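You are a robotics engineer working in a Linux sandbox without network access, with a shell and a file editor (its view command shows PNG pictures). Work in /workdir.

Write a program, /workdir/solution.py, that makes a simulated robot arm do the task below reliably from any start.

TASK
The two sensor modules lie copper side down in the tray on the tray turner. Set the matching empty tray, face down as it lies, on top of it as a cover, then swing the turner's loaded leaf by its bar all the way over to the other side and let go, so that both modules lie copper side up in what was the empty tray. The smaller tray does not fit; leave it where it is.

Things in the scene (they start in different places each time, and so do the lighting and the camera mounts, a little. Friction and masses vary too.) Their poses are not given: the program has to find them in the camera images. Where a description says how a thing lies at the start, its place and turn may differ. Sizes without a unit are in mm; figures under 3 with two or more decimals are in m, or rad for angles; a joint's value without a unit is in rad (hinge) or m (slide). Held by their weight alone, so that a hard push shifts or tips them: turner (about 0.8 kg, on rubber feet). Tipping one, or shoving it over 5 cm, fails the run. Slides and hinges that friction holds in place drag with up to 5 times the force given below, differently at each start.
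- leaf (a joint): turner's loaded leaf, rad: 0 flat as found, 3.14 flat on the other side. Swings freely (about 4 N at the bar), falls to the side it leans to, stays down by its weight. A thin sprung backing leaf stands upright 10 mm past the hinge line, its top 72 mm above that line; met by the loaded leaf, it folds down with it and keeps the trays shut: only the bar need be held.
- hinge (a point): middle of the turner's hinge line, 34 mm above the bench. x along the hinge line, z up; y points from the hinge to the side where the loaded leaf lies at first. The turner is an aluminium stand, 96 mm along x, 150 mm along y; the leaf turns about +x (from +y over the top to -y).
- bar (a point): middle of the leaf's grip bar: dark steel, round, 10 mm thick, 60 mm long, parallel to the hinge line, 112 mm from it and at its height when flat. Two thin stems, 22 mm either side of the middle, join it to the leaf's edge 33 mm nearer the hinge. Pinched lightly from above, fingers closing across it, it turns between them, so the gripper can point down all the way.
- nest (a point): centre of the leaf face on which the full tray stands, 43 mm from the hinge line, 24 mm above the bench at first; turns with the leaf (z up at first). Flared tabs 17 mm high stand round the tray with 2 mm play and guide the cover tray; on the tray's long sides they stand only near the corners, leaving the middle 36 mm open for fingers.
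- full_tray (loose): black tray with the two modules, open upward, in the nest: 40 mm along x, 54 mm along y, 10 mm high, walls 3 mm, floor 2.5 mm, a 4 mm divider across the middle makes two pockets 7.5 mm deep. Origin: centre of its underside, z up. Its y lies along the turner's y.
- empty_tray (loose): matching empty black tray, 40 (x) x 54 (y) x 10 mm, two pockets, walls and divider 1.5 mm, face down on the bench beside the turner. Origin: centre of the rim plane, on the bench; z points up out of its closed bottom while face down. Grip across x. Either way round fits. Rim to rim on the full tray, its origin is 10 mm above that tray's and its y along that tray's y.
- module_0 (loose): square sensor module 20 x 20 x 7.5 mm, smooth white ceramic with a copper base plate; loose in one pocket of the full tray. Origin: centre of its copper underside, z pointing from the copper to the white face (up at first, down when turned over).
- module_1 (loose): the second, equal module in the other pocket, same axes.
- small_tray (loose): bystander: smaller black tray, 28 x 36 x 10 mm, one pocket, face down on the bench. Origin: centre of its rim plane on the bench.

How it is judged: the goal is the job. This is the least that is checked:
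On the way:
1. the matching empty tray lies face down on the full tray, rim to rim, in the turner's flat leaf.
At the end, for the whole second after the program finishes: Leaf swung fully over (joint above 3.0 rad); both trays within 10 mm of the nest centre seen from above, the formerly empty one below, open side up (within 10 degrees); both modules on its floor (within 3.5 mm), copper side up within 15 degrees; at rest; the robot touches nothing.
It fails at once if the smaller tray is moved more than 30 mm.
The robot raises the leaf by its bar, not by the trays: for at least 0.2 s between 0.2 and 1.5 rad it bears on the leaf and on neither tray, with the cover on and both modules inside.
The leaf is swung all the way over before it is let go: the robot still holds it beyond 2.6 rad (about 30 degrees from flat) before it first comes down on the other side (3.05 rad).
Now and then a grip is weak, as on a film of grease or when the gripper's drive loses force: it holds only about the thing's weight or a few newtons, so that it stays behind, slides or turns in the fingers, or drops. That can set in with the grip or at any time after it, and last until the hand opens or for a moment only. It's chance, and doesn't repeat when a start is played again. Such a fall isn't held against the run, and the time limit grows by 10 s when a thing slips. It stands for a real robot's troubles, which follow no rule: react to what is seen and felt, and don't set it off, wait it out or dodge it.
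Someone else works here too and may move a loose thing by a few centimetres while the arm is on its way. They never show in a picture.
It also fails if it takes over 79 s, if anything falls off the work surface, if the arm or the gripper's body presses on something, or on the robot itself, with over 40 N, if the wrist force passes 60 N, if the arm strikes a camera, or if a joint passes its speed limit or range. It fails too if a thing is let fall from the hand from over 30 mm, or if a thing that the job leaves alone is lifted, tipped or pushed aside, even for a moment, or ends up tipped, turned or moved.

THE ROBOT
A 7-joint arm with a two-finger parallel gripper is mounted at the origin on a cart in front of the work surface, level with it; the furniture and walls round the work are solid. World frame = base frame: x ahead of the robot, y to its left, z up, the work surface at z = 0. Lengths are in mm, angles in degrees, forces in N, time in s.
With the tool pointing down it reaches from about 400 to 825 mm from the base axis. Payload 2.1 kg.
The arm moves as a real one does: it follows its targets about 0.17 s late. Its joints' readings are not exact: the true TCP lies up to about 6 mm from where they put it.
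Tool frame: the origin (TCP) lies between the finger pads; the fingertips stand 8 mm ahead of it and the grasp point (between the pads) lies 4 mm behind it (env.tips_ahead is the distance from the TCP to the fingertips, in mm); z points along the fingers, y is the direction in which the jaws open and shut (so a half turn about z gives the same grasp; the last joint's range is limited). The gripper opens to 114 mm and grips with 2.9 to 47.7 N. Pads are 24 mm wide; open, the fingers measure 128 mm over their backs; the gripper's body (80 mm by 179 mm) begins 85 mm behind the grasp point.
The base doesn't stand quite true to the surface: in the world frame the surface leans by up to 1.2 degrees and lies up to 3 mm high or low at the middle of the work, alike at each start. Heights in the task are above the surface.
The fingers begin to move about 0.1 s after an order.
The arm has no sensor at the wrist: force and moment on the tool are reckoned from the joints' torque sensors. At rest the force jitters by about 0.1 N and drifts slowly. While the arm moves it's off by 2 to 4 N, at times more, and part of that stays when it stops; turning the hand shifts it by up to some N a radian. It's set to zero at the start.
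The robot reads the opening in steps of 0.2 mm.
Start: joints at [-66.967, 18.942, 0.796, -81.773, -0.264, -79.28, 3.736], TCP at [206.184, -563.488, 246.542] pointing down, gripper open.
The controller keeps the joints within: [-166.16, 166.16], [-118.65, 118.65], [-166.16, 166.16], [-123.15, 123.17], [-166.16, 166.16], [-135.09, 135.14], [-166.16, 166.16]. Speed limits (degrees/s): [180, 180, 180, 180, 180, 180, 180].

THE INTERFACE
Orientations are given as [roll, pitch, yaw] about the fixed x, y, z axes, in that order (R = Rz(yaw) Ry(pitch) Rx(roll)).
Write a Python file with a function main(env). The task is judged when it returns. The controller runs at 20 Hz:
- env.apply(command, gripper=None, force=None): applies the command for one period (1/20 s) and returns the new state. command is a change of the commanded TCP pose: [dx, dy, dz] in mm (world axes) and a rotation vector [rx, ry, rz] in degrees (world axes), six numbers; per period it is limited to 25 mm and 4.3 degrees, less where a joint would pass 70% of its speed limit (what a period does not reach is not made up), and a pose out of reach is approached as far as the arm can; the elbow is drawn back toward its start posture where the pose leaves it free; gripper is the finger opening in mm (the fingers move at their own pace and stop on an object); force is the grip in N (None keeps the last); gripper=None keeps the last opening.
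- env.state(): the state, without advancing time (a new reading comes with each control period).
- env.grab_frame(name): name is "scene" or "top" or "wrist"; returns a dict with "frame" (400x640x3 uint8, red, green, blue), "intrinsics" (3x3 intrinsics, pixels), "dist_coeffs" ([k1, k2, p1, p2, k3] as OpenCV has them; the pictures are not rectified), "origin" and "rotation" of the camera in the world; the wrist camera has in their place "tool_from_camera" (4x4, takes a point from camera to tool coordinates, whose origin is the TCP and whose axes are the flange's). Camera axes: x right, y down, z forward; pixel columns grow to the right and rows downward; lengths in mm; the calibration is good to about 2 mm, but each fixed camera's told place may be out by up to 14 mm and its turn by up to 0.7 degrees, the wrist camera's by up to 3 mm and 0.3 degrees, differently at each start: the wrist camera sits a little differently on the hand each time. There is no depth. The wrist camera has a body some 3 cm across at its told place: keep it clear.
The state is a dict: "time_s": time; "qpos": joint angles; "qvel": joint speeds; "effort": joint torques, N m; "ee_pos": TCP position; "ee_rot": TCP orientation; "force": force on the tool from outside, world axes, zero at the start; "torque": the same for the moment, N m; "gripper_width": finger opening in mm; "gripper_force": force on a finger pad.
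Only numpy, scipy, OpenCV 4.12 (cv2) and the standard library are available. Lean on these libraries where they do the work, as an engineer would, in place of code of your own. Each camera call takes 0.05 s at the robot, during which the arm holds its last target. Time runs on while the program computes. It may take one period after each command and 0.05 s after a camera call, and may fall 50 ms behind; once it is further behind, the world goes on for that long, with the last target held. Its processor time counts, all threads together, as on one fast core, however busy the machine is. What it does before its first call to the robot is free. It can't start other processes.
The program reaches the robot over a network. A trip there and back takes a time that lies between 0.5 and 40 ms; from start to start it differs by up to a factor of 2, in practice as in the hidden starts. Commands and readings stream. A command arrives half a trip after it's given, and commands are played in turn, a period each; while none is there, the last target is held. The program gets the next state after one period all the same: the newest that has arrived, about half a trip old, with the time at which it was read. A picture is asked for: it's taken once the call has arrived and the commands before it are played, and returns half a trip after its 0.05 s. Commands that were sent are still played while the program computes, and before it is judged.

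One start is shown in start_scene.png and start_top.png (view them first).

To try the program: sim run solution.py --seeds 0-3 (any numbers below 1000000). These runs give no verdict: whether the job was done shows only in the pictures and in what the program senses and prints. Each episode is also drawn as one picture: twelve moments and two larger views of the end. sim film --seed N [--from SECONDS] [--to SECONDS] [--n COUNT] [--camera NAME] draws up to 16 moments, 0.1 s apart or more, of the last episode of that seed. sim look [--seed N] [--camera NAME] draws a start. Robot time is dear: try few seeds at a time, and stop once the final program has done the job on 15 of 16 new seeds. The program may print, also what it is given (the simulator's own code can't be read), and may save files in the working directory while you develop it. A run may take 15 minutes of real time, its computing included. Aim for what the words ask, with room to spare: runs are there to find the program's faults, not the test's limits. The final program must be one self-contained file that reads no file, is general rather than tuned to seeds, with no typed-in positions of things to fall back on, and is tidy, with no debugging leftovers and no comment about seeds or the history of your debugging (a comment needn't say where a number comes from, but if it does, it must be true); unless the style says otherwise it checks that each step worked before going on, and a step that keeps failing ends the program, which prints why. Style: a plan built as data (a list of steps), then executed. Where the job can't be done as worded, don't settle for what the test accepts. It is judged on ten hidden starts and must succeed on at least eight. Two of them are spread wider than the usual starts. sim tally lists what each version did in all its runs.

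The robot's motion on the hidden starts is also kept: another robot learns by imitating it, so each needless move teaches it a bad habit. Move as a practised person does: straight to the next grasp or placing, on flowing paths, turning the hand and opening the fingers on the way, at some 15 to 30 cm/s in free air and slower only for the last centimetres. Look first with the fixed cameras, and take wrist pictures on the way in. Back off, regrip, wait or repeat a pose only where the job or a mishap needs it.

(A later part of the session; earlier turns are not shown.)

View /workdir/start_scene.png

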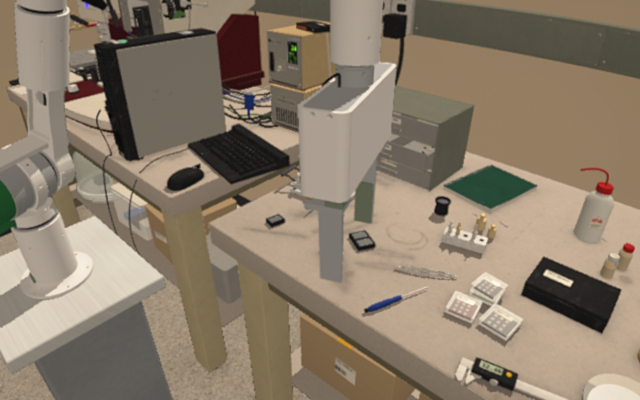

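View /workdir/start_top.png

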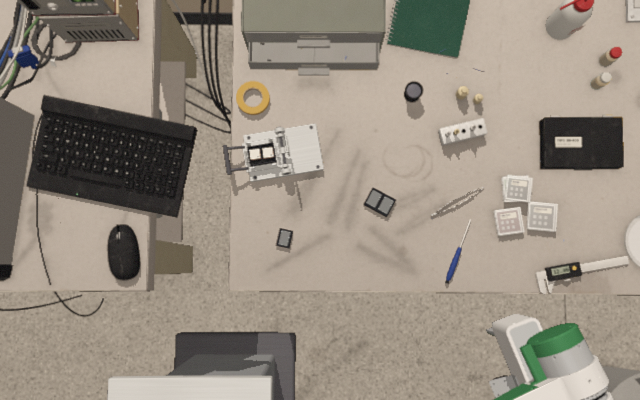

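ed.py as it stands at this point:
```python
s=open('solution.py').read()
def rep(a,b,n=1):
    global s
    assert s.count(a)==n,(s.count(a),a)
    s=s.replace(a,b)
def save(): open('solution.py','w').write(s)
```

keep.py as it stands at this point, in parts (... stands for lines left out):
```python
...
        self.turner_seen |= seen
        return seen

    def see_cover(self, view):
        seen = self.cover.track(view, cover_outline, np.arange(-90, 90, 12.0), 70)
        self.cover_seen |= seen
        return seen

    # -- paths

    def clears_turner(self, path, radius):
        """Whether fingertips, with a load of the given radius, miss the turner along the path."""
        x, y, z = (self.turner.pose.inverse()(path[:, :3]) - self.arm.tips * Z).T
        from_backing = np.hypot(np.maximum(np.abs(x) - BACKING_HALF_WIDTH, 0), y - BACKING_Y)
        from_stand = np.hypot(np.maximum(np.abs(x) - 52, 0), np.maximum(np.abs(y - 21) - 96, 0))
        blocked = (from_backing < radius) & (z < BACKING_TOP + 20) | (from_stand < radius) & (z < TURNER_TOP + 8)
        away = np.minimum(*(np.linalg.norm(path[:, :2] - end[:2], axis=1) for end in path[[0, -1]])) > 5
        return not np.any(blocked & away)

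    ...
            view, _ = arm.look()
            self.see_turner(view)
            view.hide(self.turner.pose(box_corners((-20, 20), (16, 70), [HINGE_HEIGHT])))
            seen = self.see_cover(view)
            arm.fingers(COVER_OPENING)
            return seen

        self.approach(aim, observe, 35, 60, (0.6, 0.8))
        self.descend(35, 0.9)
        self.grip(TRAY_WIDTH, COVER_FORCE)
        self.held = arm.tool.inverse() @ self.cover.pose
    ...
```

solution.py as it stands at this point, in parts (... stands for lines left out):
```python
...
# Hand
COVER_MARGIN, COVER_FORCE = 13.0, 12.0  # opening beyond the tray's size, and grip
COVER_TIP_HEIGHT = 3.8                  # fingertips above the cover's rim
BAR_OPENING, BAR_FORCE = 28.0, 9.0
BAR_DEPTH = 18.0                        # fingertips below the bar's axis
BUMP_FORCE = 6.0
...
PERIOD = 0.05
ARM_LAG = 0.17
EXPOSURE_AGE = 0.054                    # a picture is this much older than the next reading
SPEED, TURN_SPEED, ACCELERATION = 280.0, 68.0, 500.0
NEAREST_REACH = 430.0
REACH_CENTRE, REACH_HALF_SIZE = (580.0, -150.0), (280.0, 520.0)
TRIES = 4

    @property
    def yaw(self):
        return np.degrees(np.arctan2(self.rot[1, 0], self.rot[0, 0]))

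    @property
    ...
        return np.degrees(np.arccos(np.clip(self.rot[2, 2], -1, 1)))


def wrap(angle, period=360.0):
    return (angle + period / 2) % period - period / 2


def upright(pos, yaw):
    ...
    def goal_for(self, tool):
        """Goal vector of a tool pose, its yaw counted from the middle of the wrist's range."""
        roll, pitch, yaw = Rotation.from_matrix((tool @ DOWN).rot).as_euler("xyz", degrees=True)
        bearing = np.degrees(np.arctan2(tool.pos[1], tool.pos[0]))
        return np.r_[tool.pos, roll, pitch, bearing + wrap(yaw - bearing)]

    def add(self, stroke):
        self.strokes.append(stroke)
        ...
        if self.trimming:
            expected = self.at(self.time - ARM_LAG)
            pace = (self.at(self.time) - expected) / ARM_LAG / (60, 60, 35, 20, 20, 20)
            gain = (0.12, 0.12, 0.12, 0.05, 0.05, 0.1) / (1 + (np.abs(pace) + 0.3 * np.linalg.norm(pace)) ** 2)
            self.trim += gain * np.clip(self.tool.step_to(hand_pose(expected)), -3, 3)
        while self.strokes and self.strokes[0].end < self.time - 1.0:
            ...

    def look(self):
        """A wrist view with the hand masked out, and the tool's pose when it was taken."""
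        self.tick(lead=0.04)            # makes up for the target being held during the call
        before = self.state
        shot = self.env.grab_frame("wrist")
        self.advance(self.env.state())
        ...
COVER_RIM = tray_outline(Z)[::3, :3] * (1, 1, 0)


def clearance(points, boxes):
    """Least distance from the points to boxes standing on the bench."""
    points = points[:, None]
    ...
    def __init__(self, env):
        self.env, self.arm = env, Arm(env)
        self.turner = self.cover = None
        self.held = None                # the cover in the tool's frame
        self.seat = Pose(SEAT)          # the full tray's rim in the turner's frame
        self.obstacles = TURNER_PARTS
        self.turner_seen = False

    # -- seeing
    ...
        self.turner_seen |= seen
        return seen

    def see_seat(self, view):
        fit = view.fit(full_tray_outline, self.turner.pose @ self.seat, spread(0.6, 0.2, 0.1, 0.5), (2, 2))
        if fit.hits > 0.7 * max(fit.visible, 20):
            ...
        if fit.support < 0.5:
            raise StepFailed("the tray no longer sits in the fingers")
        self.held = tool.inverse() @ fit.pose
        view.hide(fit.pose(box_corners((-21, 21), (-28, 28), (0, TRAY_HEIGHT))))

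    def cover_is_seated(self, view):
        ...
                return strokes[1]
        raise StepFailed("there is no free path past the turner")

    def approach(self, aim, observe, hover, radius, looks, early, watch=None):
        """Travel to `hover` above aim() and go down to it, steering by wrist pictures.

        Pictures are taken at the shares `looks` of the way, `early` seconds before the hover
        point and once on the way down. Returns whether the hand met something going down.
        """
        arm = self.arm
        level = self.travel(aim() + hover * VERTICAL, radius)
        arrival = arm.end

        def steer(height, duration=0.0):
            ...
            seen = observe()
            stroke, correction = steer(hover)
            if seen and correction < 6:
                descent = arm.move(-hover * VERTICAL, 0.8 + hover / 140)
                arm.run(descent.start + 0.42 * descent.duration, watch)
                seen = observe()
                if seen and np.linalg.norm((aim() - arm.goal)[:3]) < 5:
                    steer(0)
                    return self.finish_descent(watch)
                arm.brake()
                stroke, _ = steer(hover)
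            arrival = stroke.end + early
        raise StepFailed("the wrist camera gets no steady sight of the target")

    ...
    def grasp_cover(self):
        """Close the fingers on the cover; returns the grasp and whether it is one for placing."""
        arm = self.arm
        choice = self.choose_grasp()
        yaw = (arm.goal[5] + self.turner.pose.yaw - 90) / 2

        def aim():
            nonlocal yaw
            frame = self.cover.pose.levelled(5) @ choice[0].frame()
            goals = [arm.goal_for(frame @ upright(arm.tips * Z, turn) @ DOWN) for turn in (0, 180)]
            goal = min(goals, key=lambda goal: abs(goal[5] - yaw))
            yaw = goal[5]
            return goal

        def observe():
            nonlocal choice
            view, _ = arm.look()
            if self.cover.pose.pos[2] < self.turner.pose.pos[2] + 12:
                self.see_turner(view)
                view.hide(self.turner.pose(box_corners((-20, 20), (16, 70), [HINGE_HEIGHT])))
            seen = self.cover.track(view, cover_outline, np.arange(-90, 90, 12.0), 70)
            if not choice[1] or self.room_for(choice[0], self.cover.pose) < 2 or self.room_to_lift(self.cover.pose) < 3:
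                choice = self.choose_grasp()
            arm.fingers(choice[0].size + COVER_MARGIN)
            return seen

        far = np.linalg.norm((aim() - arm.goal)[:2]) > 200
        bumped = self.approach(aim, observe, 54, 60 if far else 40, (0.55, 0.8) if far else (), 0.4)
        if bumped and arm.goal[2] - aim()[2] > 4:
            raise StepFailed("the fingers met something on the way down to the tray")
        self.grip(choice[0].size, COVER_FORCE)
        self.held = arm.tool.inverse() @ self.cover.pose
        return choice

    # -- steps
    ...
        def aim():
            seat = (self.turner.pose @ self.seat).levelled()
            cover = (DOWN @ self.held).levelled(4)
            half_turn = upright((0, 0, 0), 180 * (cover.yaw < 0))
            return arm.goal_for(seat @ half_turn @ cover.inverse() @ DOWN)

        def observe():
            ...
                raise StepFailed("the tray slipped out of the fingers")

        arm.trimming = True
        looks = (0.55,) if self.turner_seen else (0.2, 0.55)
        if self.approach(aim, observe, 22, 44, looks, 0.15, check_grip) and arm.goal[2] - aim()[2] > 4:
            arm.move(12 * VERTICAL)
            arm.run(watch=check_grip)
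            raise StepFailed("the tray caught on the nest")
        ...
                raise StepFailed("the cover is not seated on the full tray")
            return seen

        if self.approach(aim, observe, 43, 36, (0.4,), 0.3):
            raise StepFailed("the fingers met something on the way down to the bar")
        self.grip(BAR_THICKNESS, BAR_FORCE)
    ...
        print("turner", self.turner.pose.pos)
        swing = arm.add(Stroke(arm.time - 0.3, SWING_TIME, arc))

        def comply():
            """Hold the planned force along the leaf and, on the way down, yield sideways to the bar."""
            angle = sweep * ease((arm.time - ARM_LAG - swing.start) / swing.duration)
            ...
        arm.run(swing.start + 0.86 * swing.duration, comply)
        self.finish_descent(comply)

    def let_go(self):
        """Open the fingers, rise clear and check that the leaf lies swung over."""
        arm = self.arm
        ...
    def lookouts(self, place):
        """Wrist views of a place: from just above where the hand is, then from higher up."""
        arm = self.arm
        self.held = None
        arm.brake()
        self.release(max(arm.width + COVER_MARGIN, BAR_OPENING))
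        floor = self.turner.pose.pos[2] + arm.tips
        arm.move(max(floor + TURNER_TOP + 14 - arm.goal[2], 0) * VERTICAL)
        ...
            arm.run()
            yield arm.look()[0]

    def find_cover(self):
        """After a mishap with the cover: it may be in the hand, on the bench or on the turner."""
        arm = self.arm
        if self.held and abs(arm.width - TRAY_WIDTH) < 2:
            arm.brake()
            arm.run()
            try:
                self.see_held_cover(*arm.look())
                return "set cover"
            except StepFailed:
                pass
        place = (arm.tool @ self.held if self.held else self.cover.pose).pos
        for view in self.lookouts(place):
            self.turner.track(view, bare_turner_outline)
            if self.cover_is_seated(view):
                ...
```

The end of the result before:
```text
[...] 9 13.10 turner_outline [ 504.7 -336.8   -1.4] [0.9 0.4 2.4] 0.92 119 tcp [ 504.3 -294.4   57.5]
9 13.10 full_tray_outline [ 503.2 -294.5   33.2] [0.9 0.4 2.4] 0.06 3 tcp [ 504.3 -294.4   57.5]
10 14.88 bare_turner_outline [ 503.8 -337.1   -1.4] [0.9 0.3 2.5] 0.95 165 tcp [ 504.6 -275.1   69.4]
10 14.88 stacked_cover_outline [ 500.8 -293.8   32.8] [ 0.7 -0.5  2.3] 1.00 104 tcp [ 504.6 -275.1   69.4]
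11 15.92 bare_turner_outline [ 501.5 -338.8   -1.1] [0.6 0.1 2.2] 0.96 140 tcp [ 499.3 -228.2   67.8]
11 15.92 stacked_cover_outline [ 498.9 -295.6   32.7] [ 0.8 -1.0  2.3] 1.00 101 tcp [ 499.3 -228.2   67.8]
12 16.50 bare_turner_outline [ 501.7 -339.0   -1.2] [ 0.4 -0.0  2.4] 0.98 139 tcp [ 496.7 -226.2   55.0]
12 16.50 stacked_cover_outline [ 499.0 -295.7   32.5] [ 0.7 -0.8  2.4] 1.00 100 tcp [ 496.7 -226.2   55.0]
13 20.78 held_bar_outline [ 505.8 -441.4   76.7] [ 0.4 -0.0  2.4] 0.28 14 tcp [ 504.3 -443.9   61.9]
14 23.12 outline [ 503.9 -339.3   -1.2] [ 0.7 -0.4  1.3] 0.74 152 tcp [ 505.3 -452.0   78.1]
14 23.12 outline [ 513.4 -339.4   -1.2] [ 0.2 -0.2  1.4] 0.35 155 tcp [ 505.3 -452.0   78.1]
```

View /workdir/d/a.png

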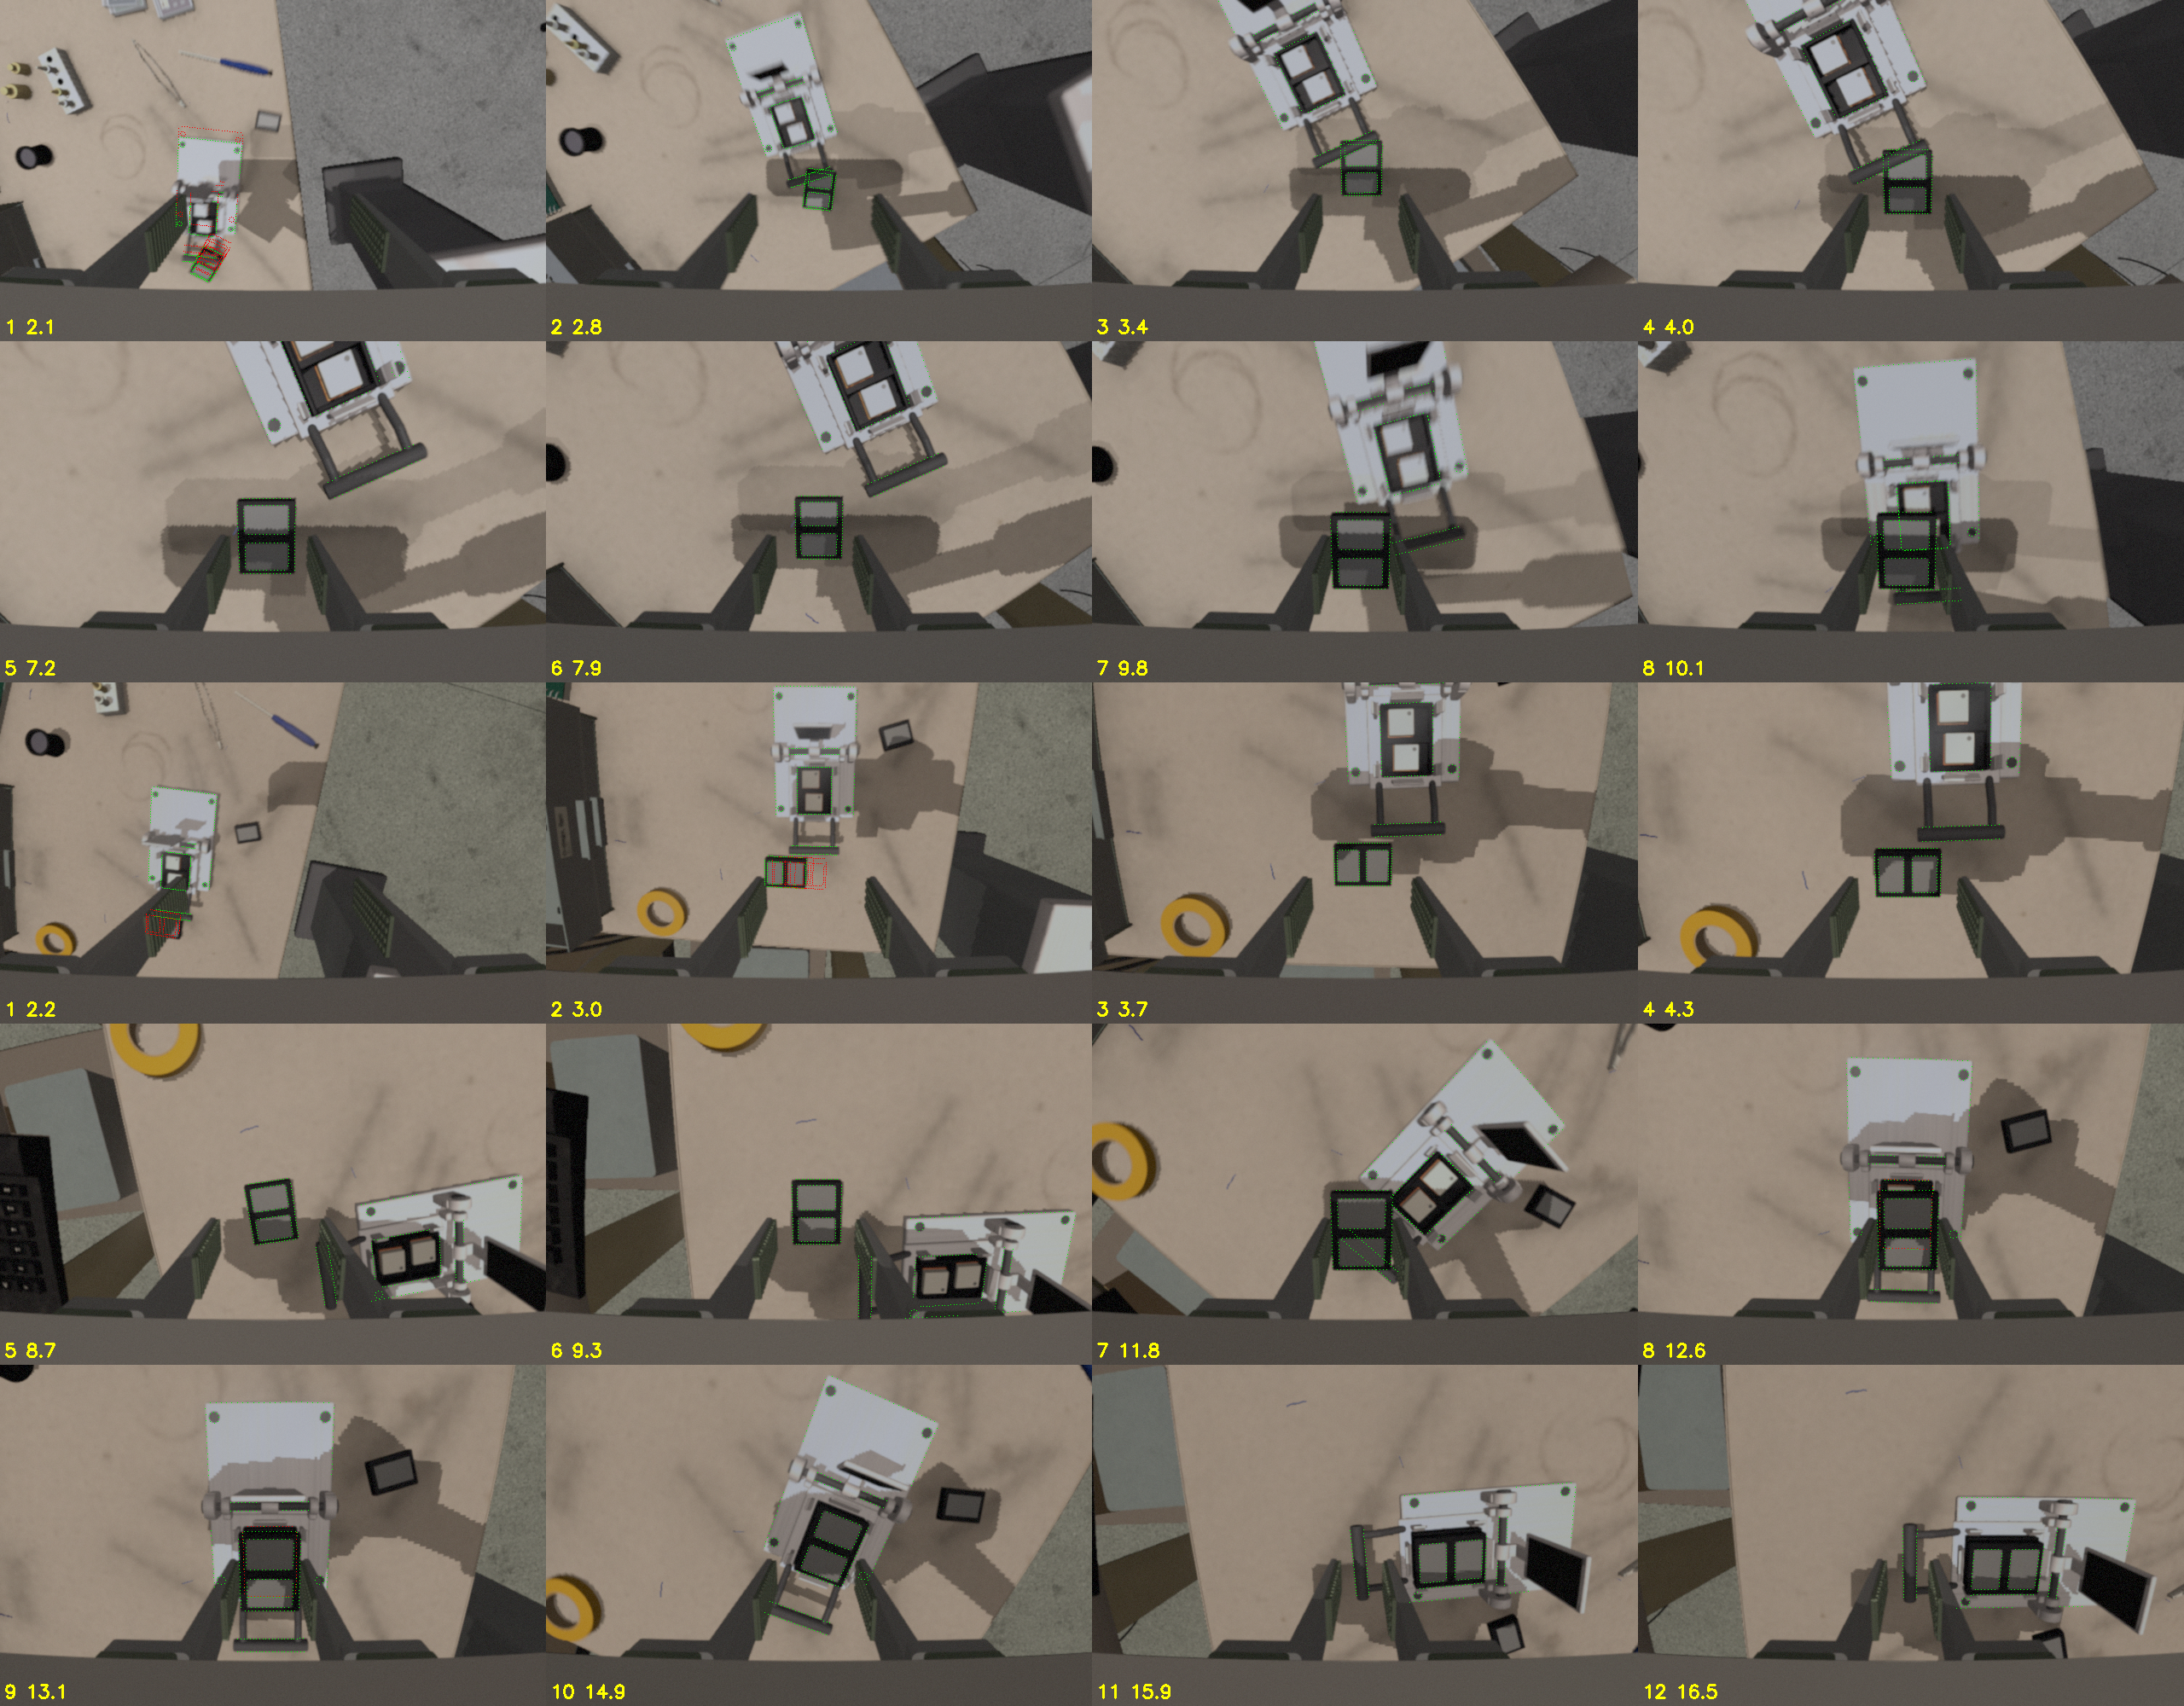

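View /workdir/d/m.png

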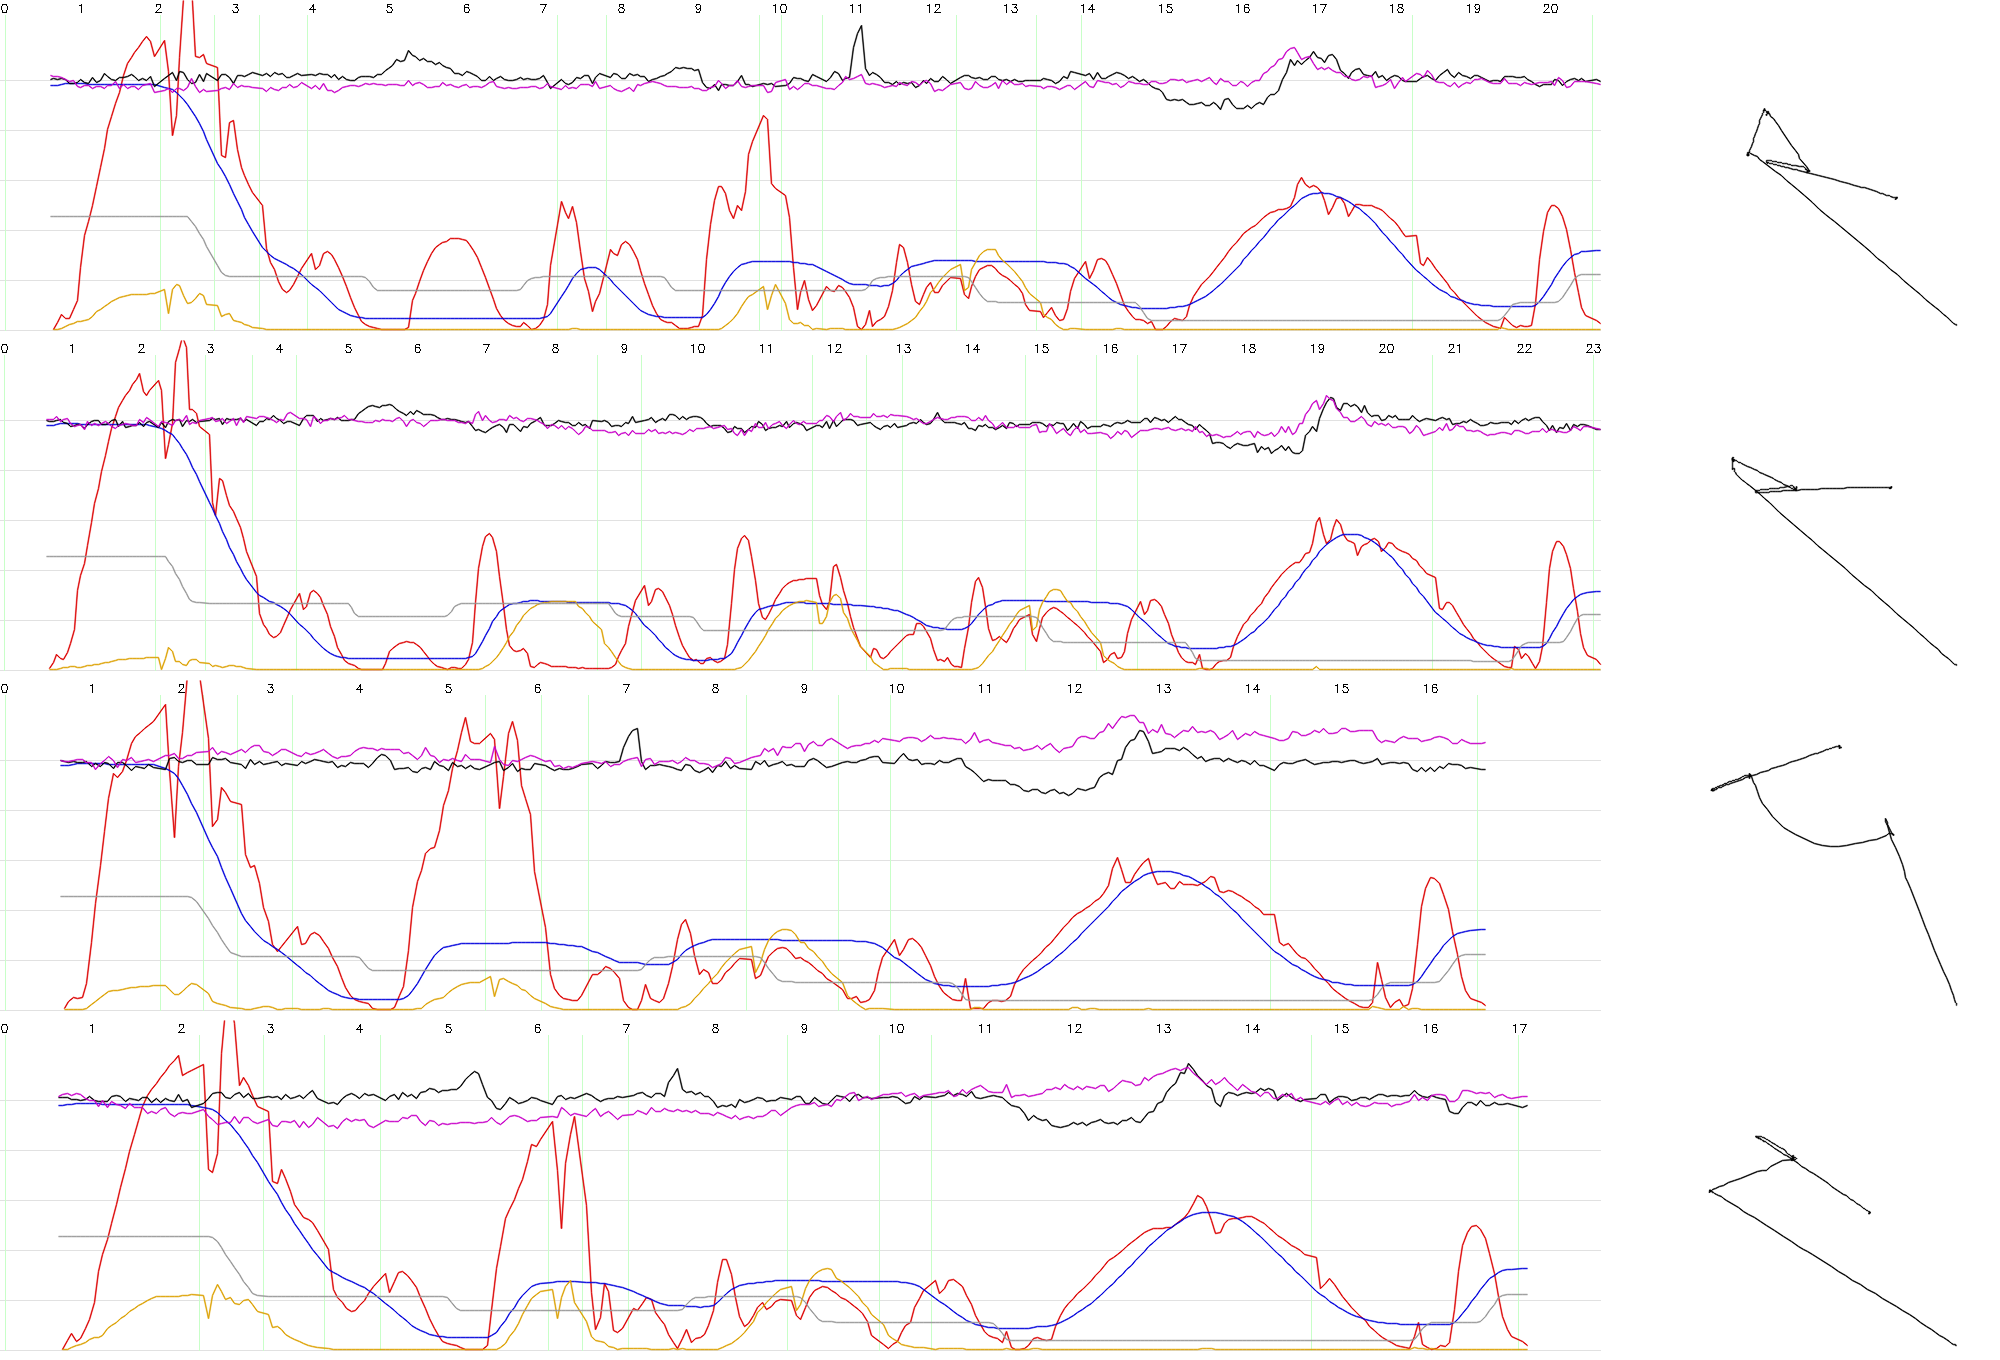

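```bash
cd /workdir; python3 - <<'E'
from ed import rep,save
import ed,re
ed.s=re.sub(r'\n +print\("(seated|leaf|seat|turner|bar)",[^\n]*','',ed.s)
rep("        self.tick(lead=0.04)            # makes up for the target being held during the call\n",
    "        for lead in (0.02, 0.045):      # running ahead makes up for the target being held during the call\n            self.tick(lead)\n")
rep("(0.12, 0.12, 0.12, 0.05, 0.05, 0.1)","(0.1, 0.1, 0.1, 0.05, 0.05, 0.1)")
rep("280.0, 68.0, 500.0\n","260.0, 68.0, 500.0\nWRIST_RANGE = 150.0                     # of the hand's yaw, either way from the arm's bearing\n")
rep("BAR_OPENING, BAR_FORCE =","SEATING_GAP = 0.6                       # the cover is aimed this far above the rim, as the arm overshoots\nBAR_OPENING, BAR_FORCE =")
rep('''        bearing = np.degrees(np.arctan2(tool.pos[1], tool.pos[0]))
        return np.r_[tool.pos, roll, pitch, bearing + wrap(yaw - bearing)]
''','''        return np.r_[tool.pos, roll, pitch, bearing(tool.pos) + wrap(yaw - bearing(tool.pos))]
''')
rep('''def wrap(angle, period=360.0):
    return (angle + period / 2) % period - period / 2
''','''def wrap(angle):
    return (angle + 180) % 360 - 180


def bearing(vector):
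    return np.degrees(np.arctan2(vector[1], vector[0]))
''')
rep("return np.degrees(np.arctan2(self.rot[1, 0], self.rot[0, 0]))","return bearing(self.rot[:, 0])")
rep("goal = min(goals, key=lambda goal: abs(goal[5] - yaw))","goal = min(goals, key=lambda goal: (abs(goal[5] - bearing(goal)) > WRIST_RANGE, abs(goal[5] - yaw)))")
rep('''    def approach(self, aim, observe, hover, radius, looks, early, watch=None):
        """Travel to `hover` above aim() and go down to it, steering by wrist pictures.

        Pictures are taken at the shares `looks` of the way, `early` seconds before the hover
        point and once on the way down. Returns whether the hand met something going down.
        """
        arm = self.arm
        level = self.travel(aim() + hover * VERTICAL, radius)
''','''    def approach(self, way, aim, observe, looks, watch=None):
        """Travel to a point above aim() and go down to it, steering by what observe() sees.

        Pictures are taken at the shares `looks` of the travel, just before its end and once on
        the way down. Returns whether the hand met something going down.
        """
        arm, (hover, radius, early, sinking) = self.arm, way
        level = self.travel(aim() + hover * VERTICAL, radius)
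''')
rep("0.8 + hover / 140)","sinking)")
rep('''def clearance(points''','''# How to come in: height of the hover point, room the hand needs, how long before that point
# the descent begins, and how long it takes.
Way = namedtuple("Way", "hover radius early sinking")
TO_COVER_FROM_AFAR = Way(54, 60, 0.45, 1.2)
TO_COVER = Way(54, 40, 0.4, 1.2)
TO_SEAT = Way(22, 44, 0.2, 1.3)
TO_BAR = Way(43, 36, 0.35, 1.1)


def clearance(points''')
rep("bumped = self.approach(aim, observe, 54, 60 if far else 40, (0.55, 0.8) if far else (), 0.4)",
    "way, looks = (TO_COVER_FROM_AFAR, (0.55, 0.8)) if far else (TO_COVER, ())\n        bumped = self.approach(way, aim, observe, looks)")
rep('''        looks = (0.55,) if self.turner_seen else (0.2, 0.55)
        if self.approach(aim, observe, 22, 44, looks, 0.15, check_grip) and arm.goal[2] - aim()[2] > 4:
''','''        looks = (share for share in (0.3, 0.55, 0.72) if share == 0.55 or not self.turner_seen)
        if self.approach(TO_SEAT, aim, observe, looks, check_grip) and arm.goal[2] - aim()[2] > 4:
''')
rep("self.approach(aim, observe, 43, 36, (0.4,), 0.3)","self.approach(TO_BAR, aim, observe, [0.4])")
rep("half_turn = upright((0, 0, 0), 180 * (cover.yaw < 0))\n            return arm.goal_for(seat @ half_turn @ cover.inverse() @ DOWN)",
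    "seated = seat @ upright(SEATING_GAP * Z, 180 * (cover.yaw < 0))\n            return arm.goal_for(seated @ cover.inverse() @ DOWN)")
rep('''            if self.cover.pose.pos[2] < self.turner.pose.pos[2] + 12:
                self.see_turner(view)
                view.hide(self.turner.pose(box_corners((-20, 20), (16, 70), [HINGE_HEIGHT])))
            seen = self.cover.track(view, cover_outline, np.arange(-90, 90, 12.0), 70)
            if not choice[1] or self.room_for(choice[0], self.cover.pose) < 2 or self.room_to_lift(self.cover.pose) < 3:
                choice = self.choose_grasp()
            arm.fingers(choice[0].size + COVER_MARGIN)
''','''            seen = self.see_cover(view)
            cover = self.cover.pose
            if not for_placing or self.room_for(grasp, cover) < 2 or self.room_to_lift(cover) < 3:
                grasp, for_placing = self.choose_grasp()
            arm.fingers(grasp.size + COVER_MARGIN)
''')
rep("nonlocal choice","nonlocal grasp, for_placing")
rep("        choice = self.choose_grasp()\n        yaw","        grasp, for_placing = self.choose_grasp()\n        yaw")
rep("choice[0].frame()","grasp.frame()")
rep("self.grip(choice[0].size, COVER_FORCE)","self.grip(grasp.size, COVER_FORCE)")
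rep("self.held = arm.tool.inverse() @ self.cover.pose\n        return choice","self.held, self.picked_at = arm.tool.inverse() @ self.cover.pose, arm.goal\n        return grasp, for_placing")
rep("        self.seat = Pose(SEAT) ","        self.picked_at = None           # the hand's goal when it gripped the cover\n        self.seat = Pose(SEAT) ")
rep("self.turner_seen = False","self.turner_seen = self.cover_seen = False      # by the wrist camera")
rep('''    def see_seat(self''','''    def see_cover(self, view):
        """Track the cover where it lies, and the turner too if it is in sight."""
        expected = self.cover.pose.pos
        if expected[2] < self.turner.pose.pos[2] + 12:
            self.see_turner(view)
            view.hide(self.turner.pose(box_corners((-20, 20), (16, 70), [HINGE_HEIGHT])))
        seen = self.cover.track(view, cover_outline, np.arange(-90, 90, 12.0), 70)
        top_camera_error = self.cover.pose.pos - expected
        if not self.turner_seen and not self.cover_seen and np.linalg.norm(top_camera_error) < 25:
            self.turner.pose = Pose(top_camera_error) @ self.turner.pose
        self.cover_seen |= seen
        return seen

    def see_seat(self''')
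rep('''        view.hide(fit.pose(box_corners((-21''','''        if (DOWN @ self.held).tilt > 15 or abs(self.held.pos[0]) > 7:
            raise StepFailed("the tray has turned or slid too far in the fingers")
        view.hide(fit.pose(box_corners((-21''')
i=ed.s.index("        def comply():");j=ed.s.index("    def let_go(")
ed.s=ed.s[:i]+'''        def angle_now():
            return sweep * ease((arm.time - ARM_LAG - swing.start) / swing.duration)

        def follow_bar():
            """Check the grip and, on the way down, yield sideways to the bar."""
            angle = angle_now()
            if arm.width < BAR_THICKNESS - 4:
                raise StepFailed(f"the bar slipped out of the fingers at {np.degrees(angle):.0f} degrees")
            strain = (arm.tool.pos - arm.at(arm.time - ARM_LAG)[:3]) @ frame[:, 1]
            arm.origin[:3] += 0.12 * min(np.cos(angle), 0) ** 2 * strain * frame[:, 1]

        given = 0.0
        while arm.time < swing.start + 0.75 * swing.duration:
            arm.tick()
            follow_bar()
            angle = angle_now()
            push = (arm.force(2) - unloaded) @ frame @ (0, np.cos(angle), np.sin(angle))
            excess = np.clip(push - np.interp(np.degrees(angle), SWING_ANGLES, SWING_PUSH), -8, 8)
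            step = np.clip(given + SWING_GIVE * excess * np.sin(angle) * PERIOD, -8, 8) - given
            arm.origin[2] += step
            given += step

        # The bar creeps along the pads as it turns, so its place there decides the landing height.
        view, tool = arm.look()
        bar = view.fit(held_bar_outline, Pose(tool.pos - hand_from_bar, frame),
                       spread(2, 7, 0.01, 0.01), (12, 6, 3, 2))
        if bar.hits >= 10:
            hand_from_bar = tool.pos - bar.pose.pos
        rest = self.turner.pose((0, -BAR_RADIUS, HINGE_HEIGHT + LANDING_GAP)) + hand_from_bar
        arm.move((rest[2] - arm.goal[2]) * VERTICAL, swing.end - arm.time)
        arm.run(swing.start + 0.86 * swing.duration, follow_bar)
        self.finish_descent(follow_bar)

'''+ed.s[j:]
rep('''        self.held = None
        arm.brake()
        self.release(max(arm.width + COVER_MARGIN, BAR_OPENING))
''','''        arm.brake()
        self.release(arm.opening or max(arm.width + COVER_MARGIN, BAR_OPENING))
''')
rep('''        if self.held and abs(arm.width - TRAY_WIDTH) < 2:
            arm.brake()
            arm.run()
            try:
                self.see_held_cover(*arm.look())
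                return "set cover"
            except StepFailed:
                pass
        place = (arm.tool @ self.held if self.held else self.cover.pose).pos
''','''        if self.held and arm.width > TRAY_WIDTH - 2:
            arm.brake()
            arm.run()
        if self.held and abs(arm.width - TRAY_WIDTH) < 2:
            try:
                self.see_held_cover(*arm.look())
                return "set cover"
            except StepFailed:
                self.put_back()
        place = (arm.tool @ self.held if self.held else self.cover.pose).pos
''')
rep('''    def find_cover(self):''','''    def put_back(self):
        """Lower a badly held cover where it was picked up, rather than drop it."""
        arm = self.arm
        arm.move(30 * VERTICAL)
        arm.run(arm.end)
        self.travel(self.picked_at + 85 * VERTICAL, 50)
        arm.run(arm.end)
        arm.move(-85 * VERTICAL, 2.5)
        self.finish_descent()

    def find_cover(self):''')
save()
E
cat > inject.py <<'E'

# test harness: FAULTS maps a start (by tag) to an induced loss of grip
_tick = Arm.tick
_job = []
_init0 = Job.__init__
def _i(s, e):
    _init0(s, e); _job.append(s)
Job.__init__ = _i
_f = dict(t=None)
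def tick2(self, lead=0.0):
    j = _job[0]; keep = self.opening
    if j.turner is not None and _f['t'] is None and self.opening == 0:
        p = j.turner.pose.inverse()(self.tool.pos); kind, v = FAULT
        if kind == 'cover' and j.held and np.hypot(p[0], p[1] - 43) < v or kind == 'bar' and self.width < 12 and p[2] > 30 and np.degrees(np.arctan2(p[2] - 24, p[1])) > v:
            _f['t'] = self.time; print('INJECT', FAULT, p)
    if _f['t'] is not None and self.time < _f['t'] + (0.15 if FAULT[0] == 'cover' else 0.5) and keep == 0: self.opening = 44 if FAULT[0] == 'cover' else 70
    _tick(self, lead); self.opening = keep
Arm.tick = tick2
E
cat >> tail.py <<'E'

_cs = Job.cover_is_seated
def _cs2(self, view):
    seat = self.turner.pose @ self.seat; e = seat.inverse() @ view.fit(stacked_cover_outline, seat, spread(2, 1.5, 2, 2)).pose
    r = _cs(self, view)
    if not r or not hasattr(self, '_p'): print('   seated', r, e.pos, '%.1f' % e.tilt)
    self._p = 1
    return r
Job.cover_is_seated = _cs2
_sl = Job.see_leaf
def _sl2(self, view):
    a = self.turner.pose; r = _sl(self, view); print('   leaf', r, 'turner shift', self.turner.pose.pos - a.pos, '%.1f' % (self.turner.pose.yaw - a.yaw)); return r
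Job.see_leaf = _sl2
E
inj(){ (cat solution.py; echo "FAULT=('$2',$3)"; cat inject.py tail.py) > dev.py; sim run dev.py --seeds $1; }
inj 10 cover 120; inj 11 cover 25; inj 12 bar 12; inj 13 bar 60
```

```text
seed 10: ran (19.54 s, 0.55 s of it while the program computed)
  peaks (forces smoothed over 0.04 s; joint_speed as a share of its limit): {'wrist_N': 7.99, 'joint_speed': 0.44}
  printed:
      0.0 s  survey
      0.0 s  pick cover
      5.2 s  set cover
    INJECT ('cover', 120) [-73.03 130.46  10.92]
      5.4 s  set cover failed: the tray slipped out of the fingers
      6.2 s  set cover
      8.7 s  grip bar
       seated True [ 0.36  0.54 -0.59] 0.5
     12.4 s  swing leaf
     16.7 s  let go
       leaf -1 turner shift [ 1.05 -1.01 -0.28] -1.1
    Done: the leaf lies swung over.
    tag 148914 pad [-0.8  -3.28 -0.33]
seed 10 drawn, picture: /workdir/pics/film_21_10.png
1 run
seed 11: ran (24.4 s, 0.47 s of it while the program computed)
  peaks (forces smoothed over 0.04 s; joint_speed as a share of its limit): {'wrist_N': 7.32, 'joint_speed': 0.37}
  printed:
      0.0 s  survey
      0.0 s  pick cover
      4.9 s  set cover
    INJECT ('cover', 25) [-20.18  51.56  67.38]
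      7.5 s  set cover failed: the tray slipped out of the fingers
       seated False [-0.7   1.75  1.65] 3.0
      9.4 s  pick cover
     11.3 s  set cover
     13.6 s  grip bar
     17.2 s  swing leaf
     21.6 s  let go
       leaf -1 turner shift [ 1.44 -0.47 -1.81] -1.1
    Done: the leaf lies swung over.
    tag 144902 pad [-1.24 -0.38 -0.77]
seed 11 drawn, picture: /workdir/pics/film_22_11.png
1 run
seed 12: ran (24.75 s, 0.56 s of it while the program computed)
  peaks (forces smoothed over 0.04 s; joint_speed as a share of its limit): {'wrist_N': 8.04, 'joint_speed': 0.38}
  printed:
      0.0 s  survey
      0.0 s  pick cover
      4.9 s  set cover
      7.8 s  grip bar
       seated True [ 0.17  0.13 -0.96] 0.7
     11.5 s  swing leaf
    INJECT ('bar', 12) [ -1.94 108.42  49.25]
     13.6 s  swing leaf failed: the bar slipped out of the fingers at 85 degrees
       leaf 1 turner shift [ 1.76  0.99 -0.74] -0.0
     14.8 s  grip bar
     17.6 s  swing leaf
     21.9 s  let go
       leaf -1 turner shift [ 0.94  0.31 -0.71] -0.8
    Done: the leaf lies swung over.
    tag 147633 pad [ 1.8  -1.72 -3.38]
seed 12 drawn, picture: /workdir/pics/film_23_12.png
1 run
seed 13: ran (19.96 s, 0.55 s of it while the program computed)
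  peaks (forces smoothed over 0.04 s; joint_speed as a share of its limit): {'wrist_N': 4.84, 'joint_speed': 0.39}; upsets: ['empty_tray was moved 32 mm at 2.0 s']
  printed:
      0.0 s  survey
      0.0 s  pick cover
      4.5 s  set cover
      9.1 s  grip bar
       seated True [ 0.23  0.81 -0.79] 1.0
     12.8 s  swing leaf
    INJECT ('bar', 60) [ -0.68  55.46 120.98]
     17.1 s  let go
       leaf -1 turner shift [ 2.41 -4.49 -0.5 ] -0.4
    Done: the leaf lies swung over.
    tag 147814 pad [ 1.02  0.26 -2.77]
seed 13 drawn, picture: /workdir/pics/film_24_13.png
1 run
```

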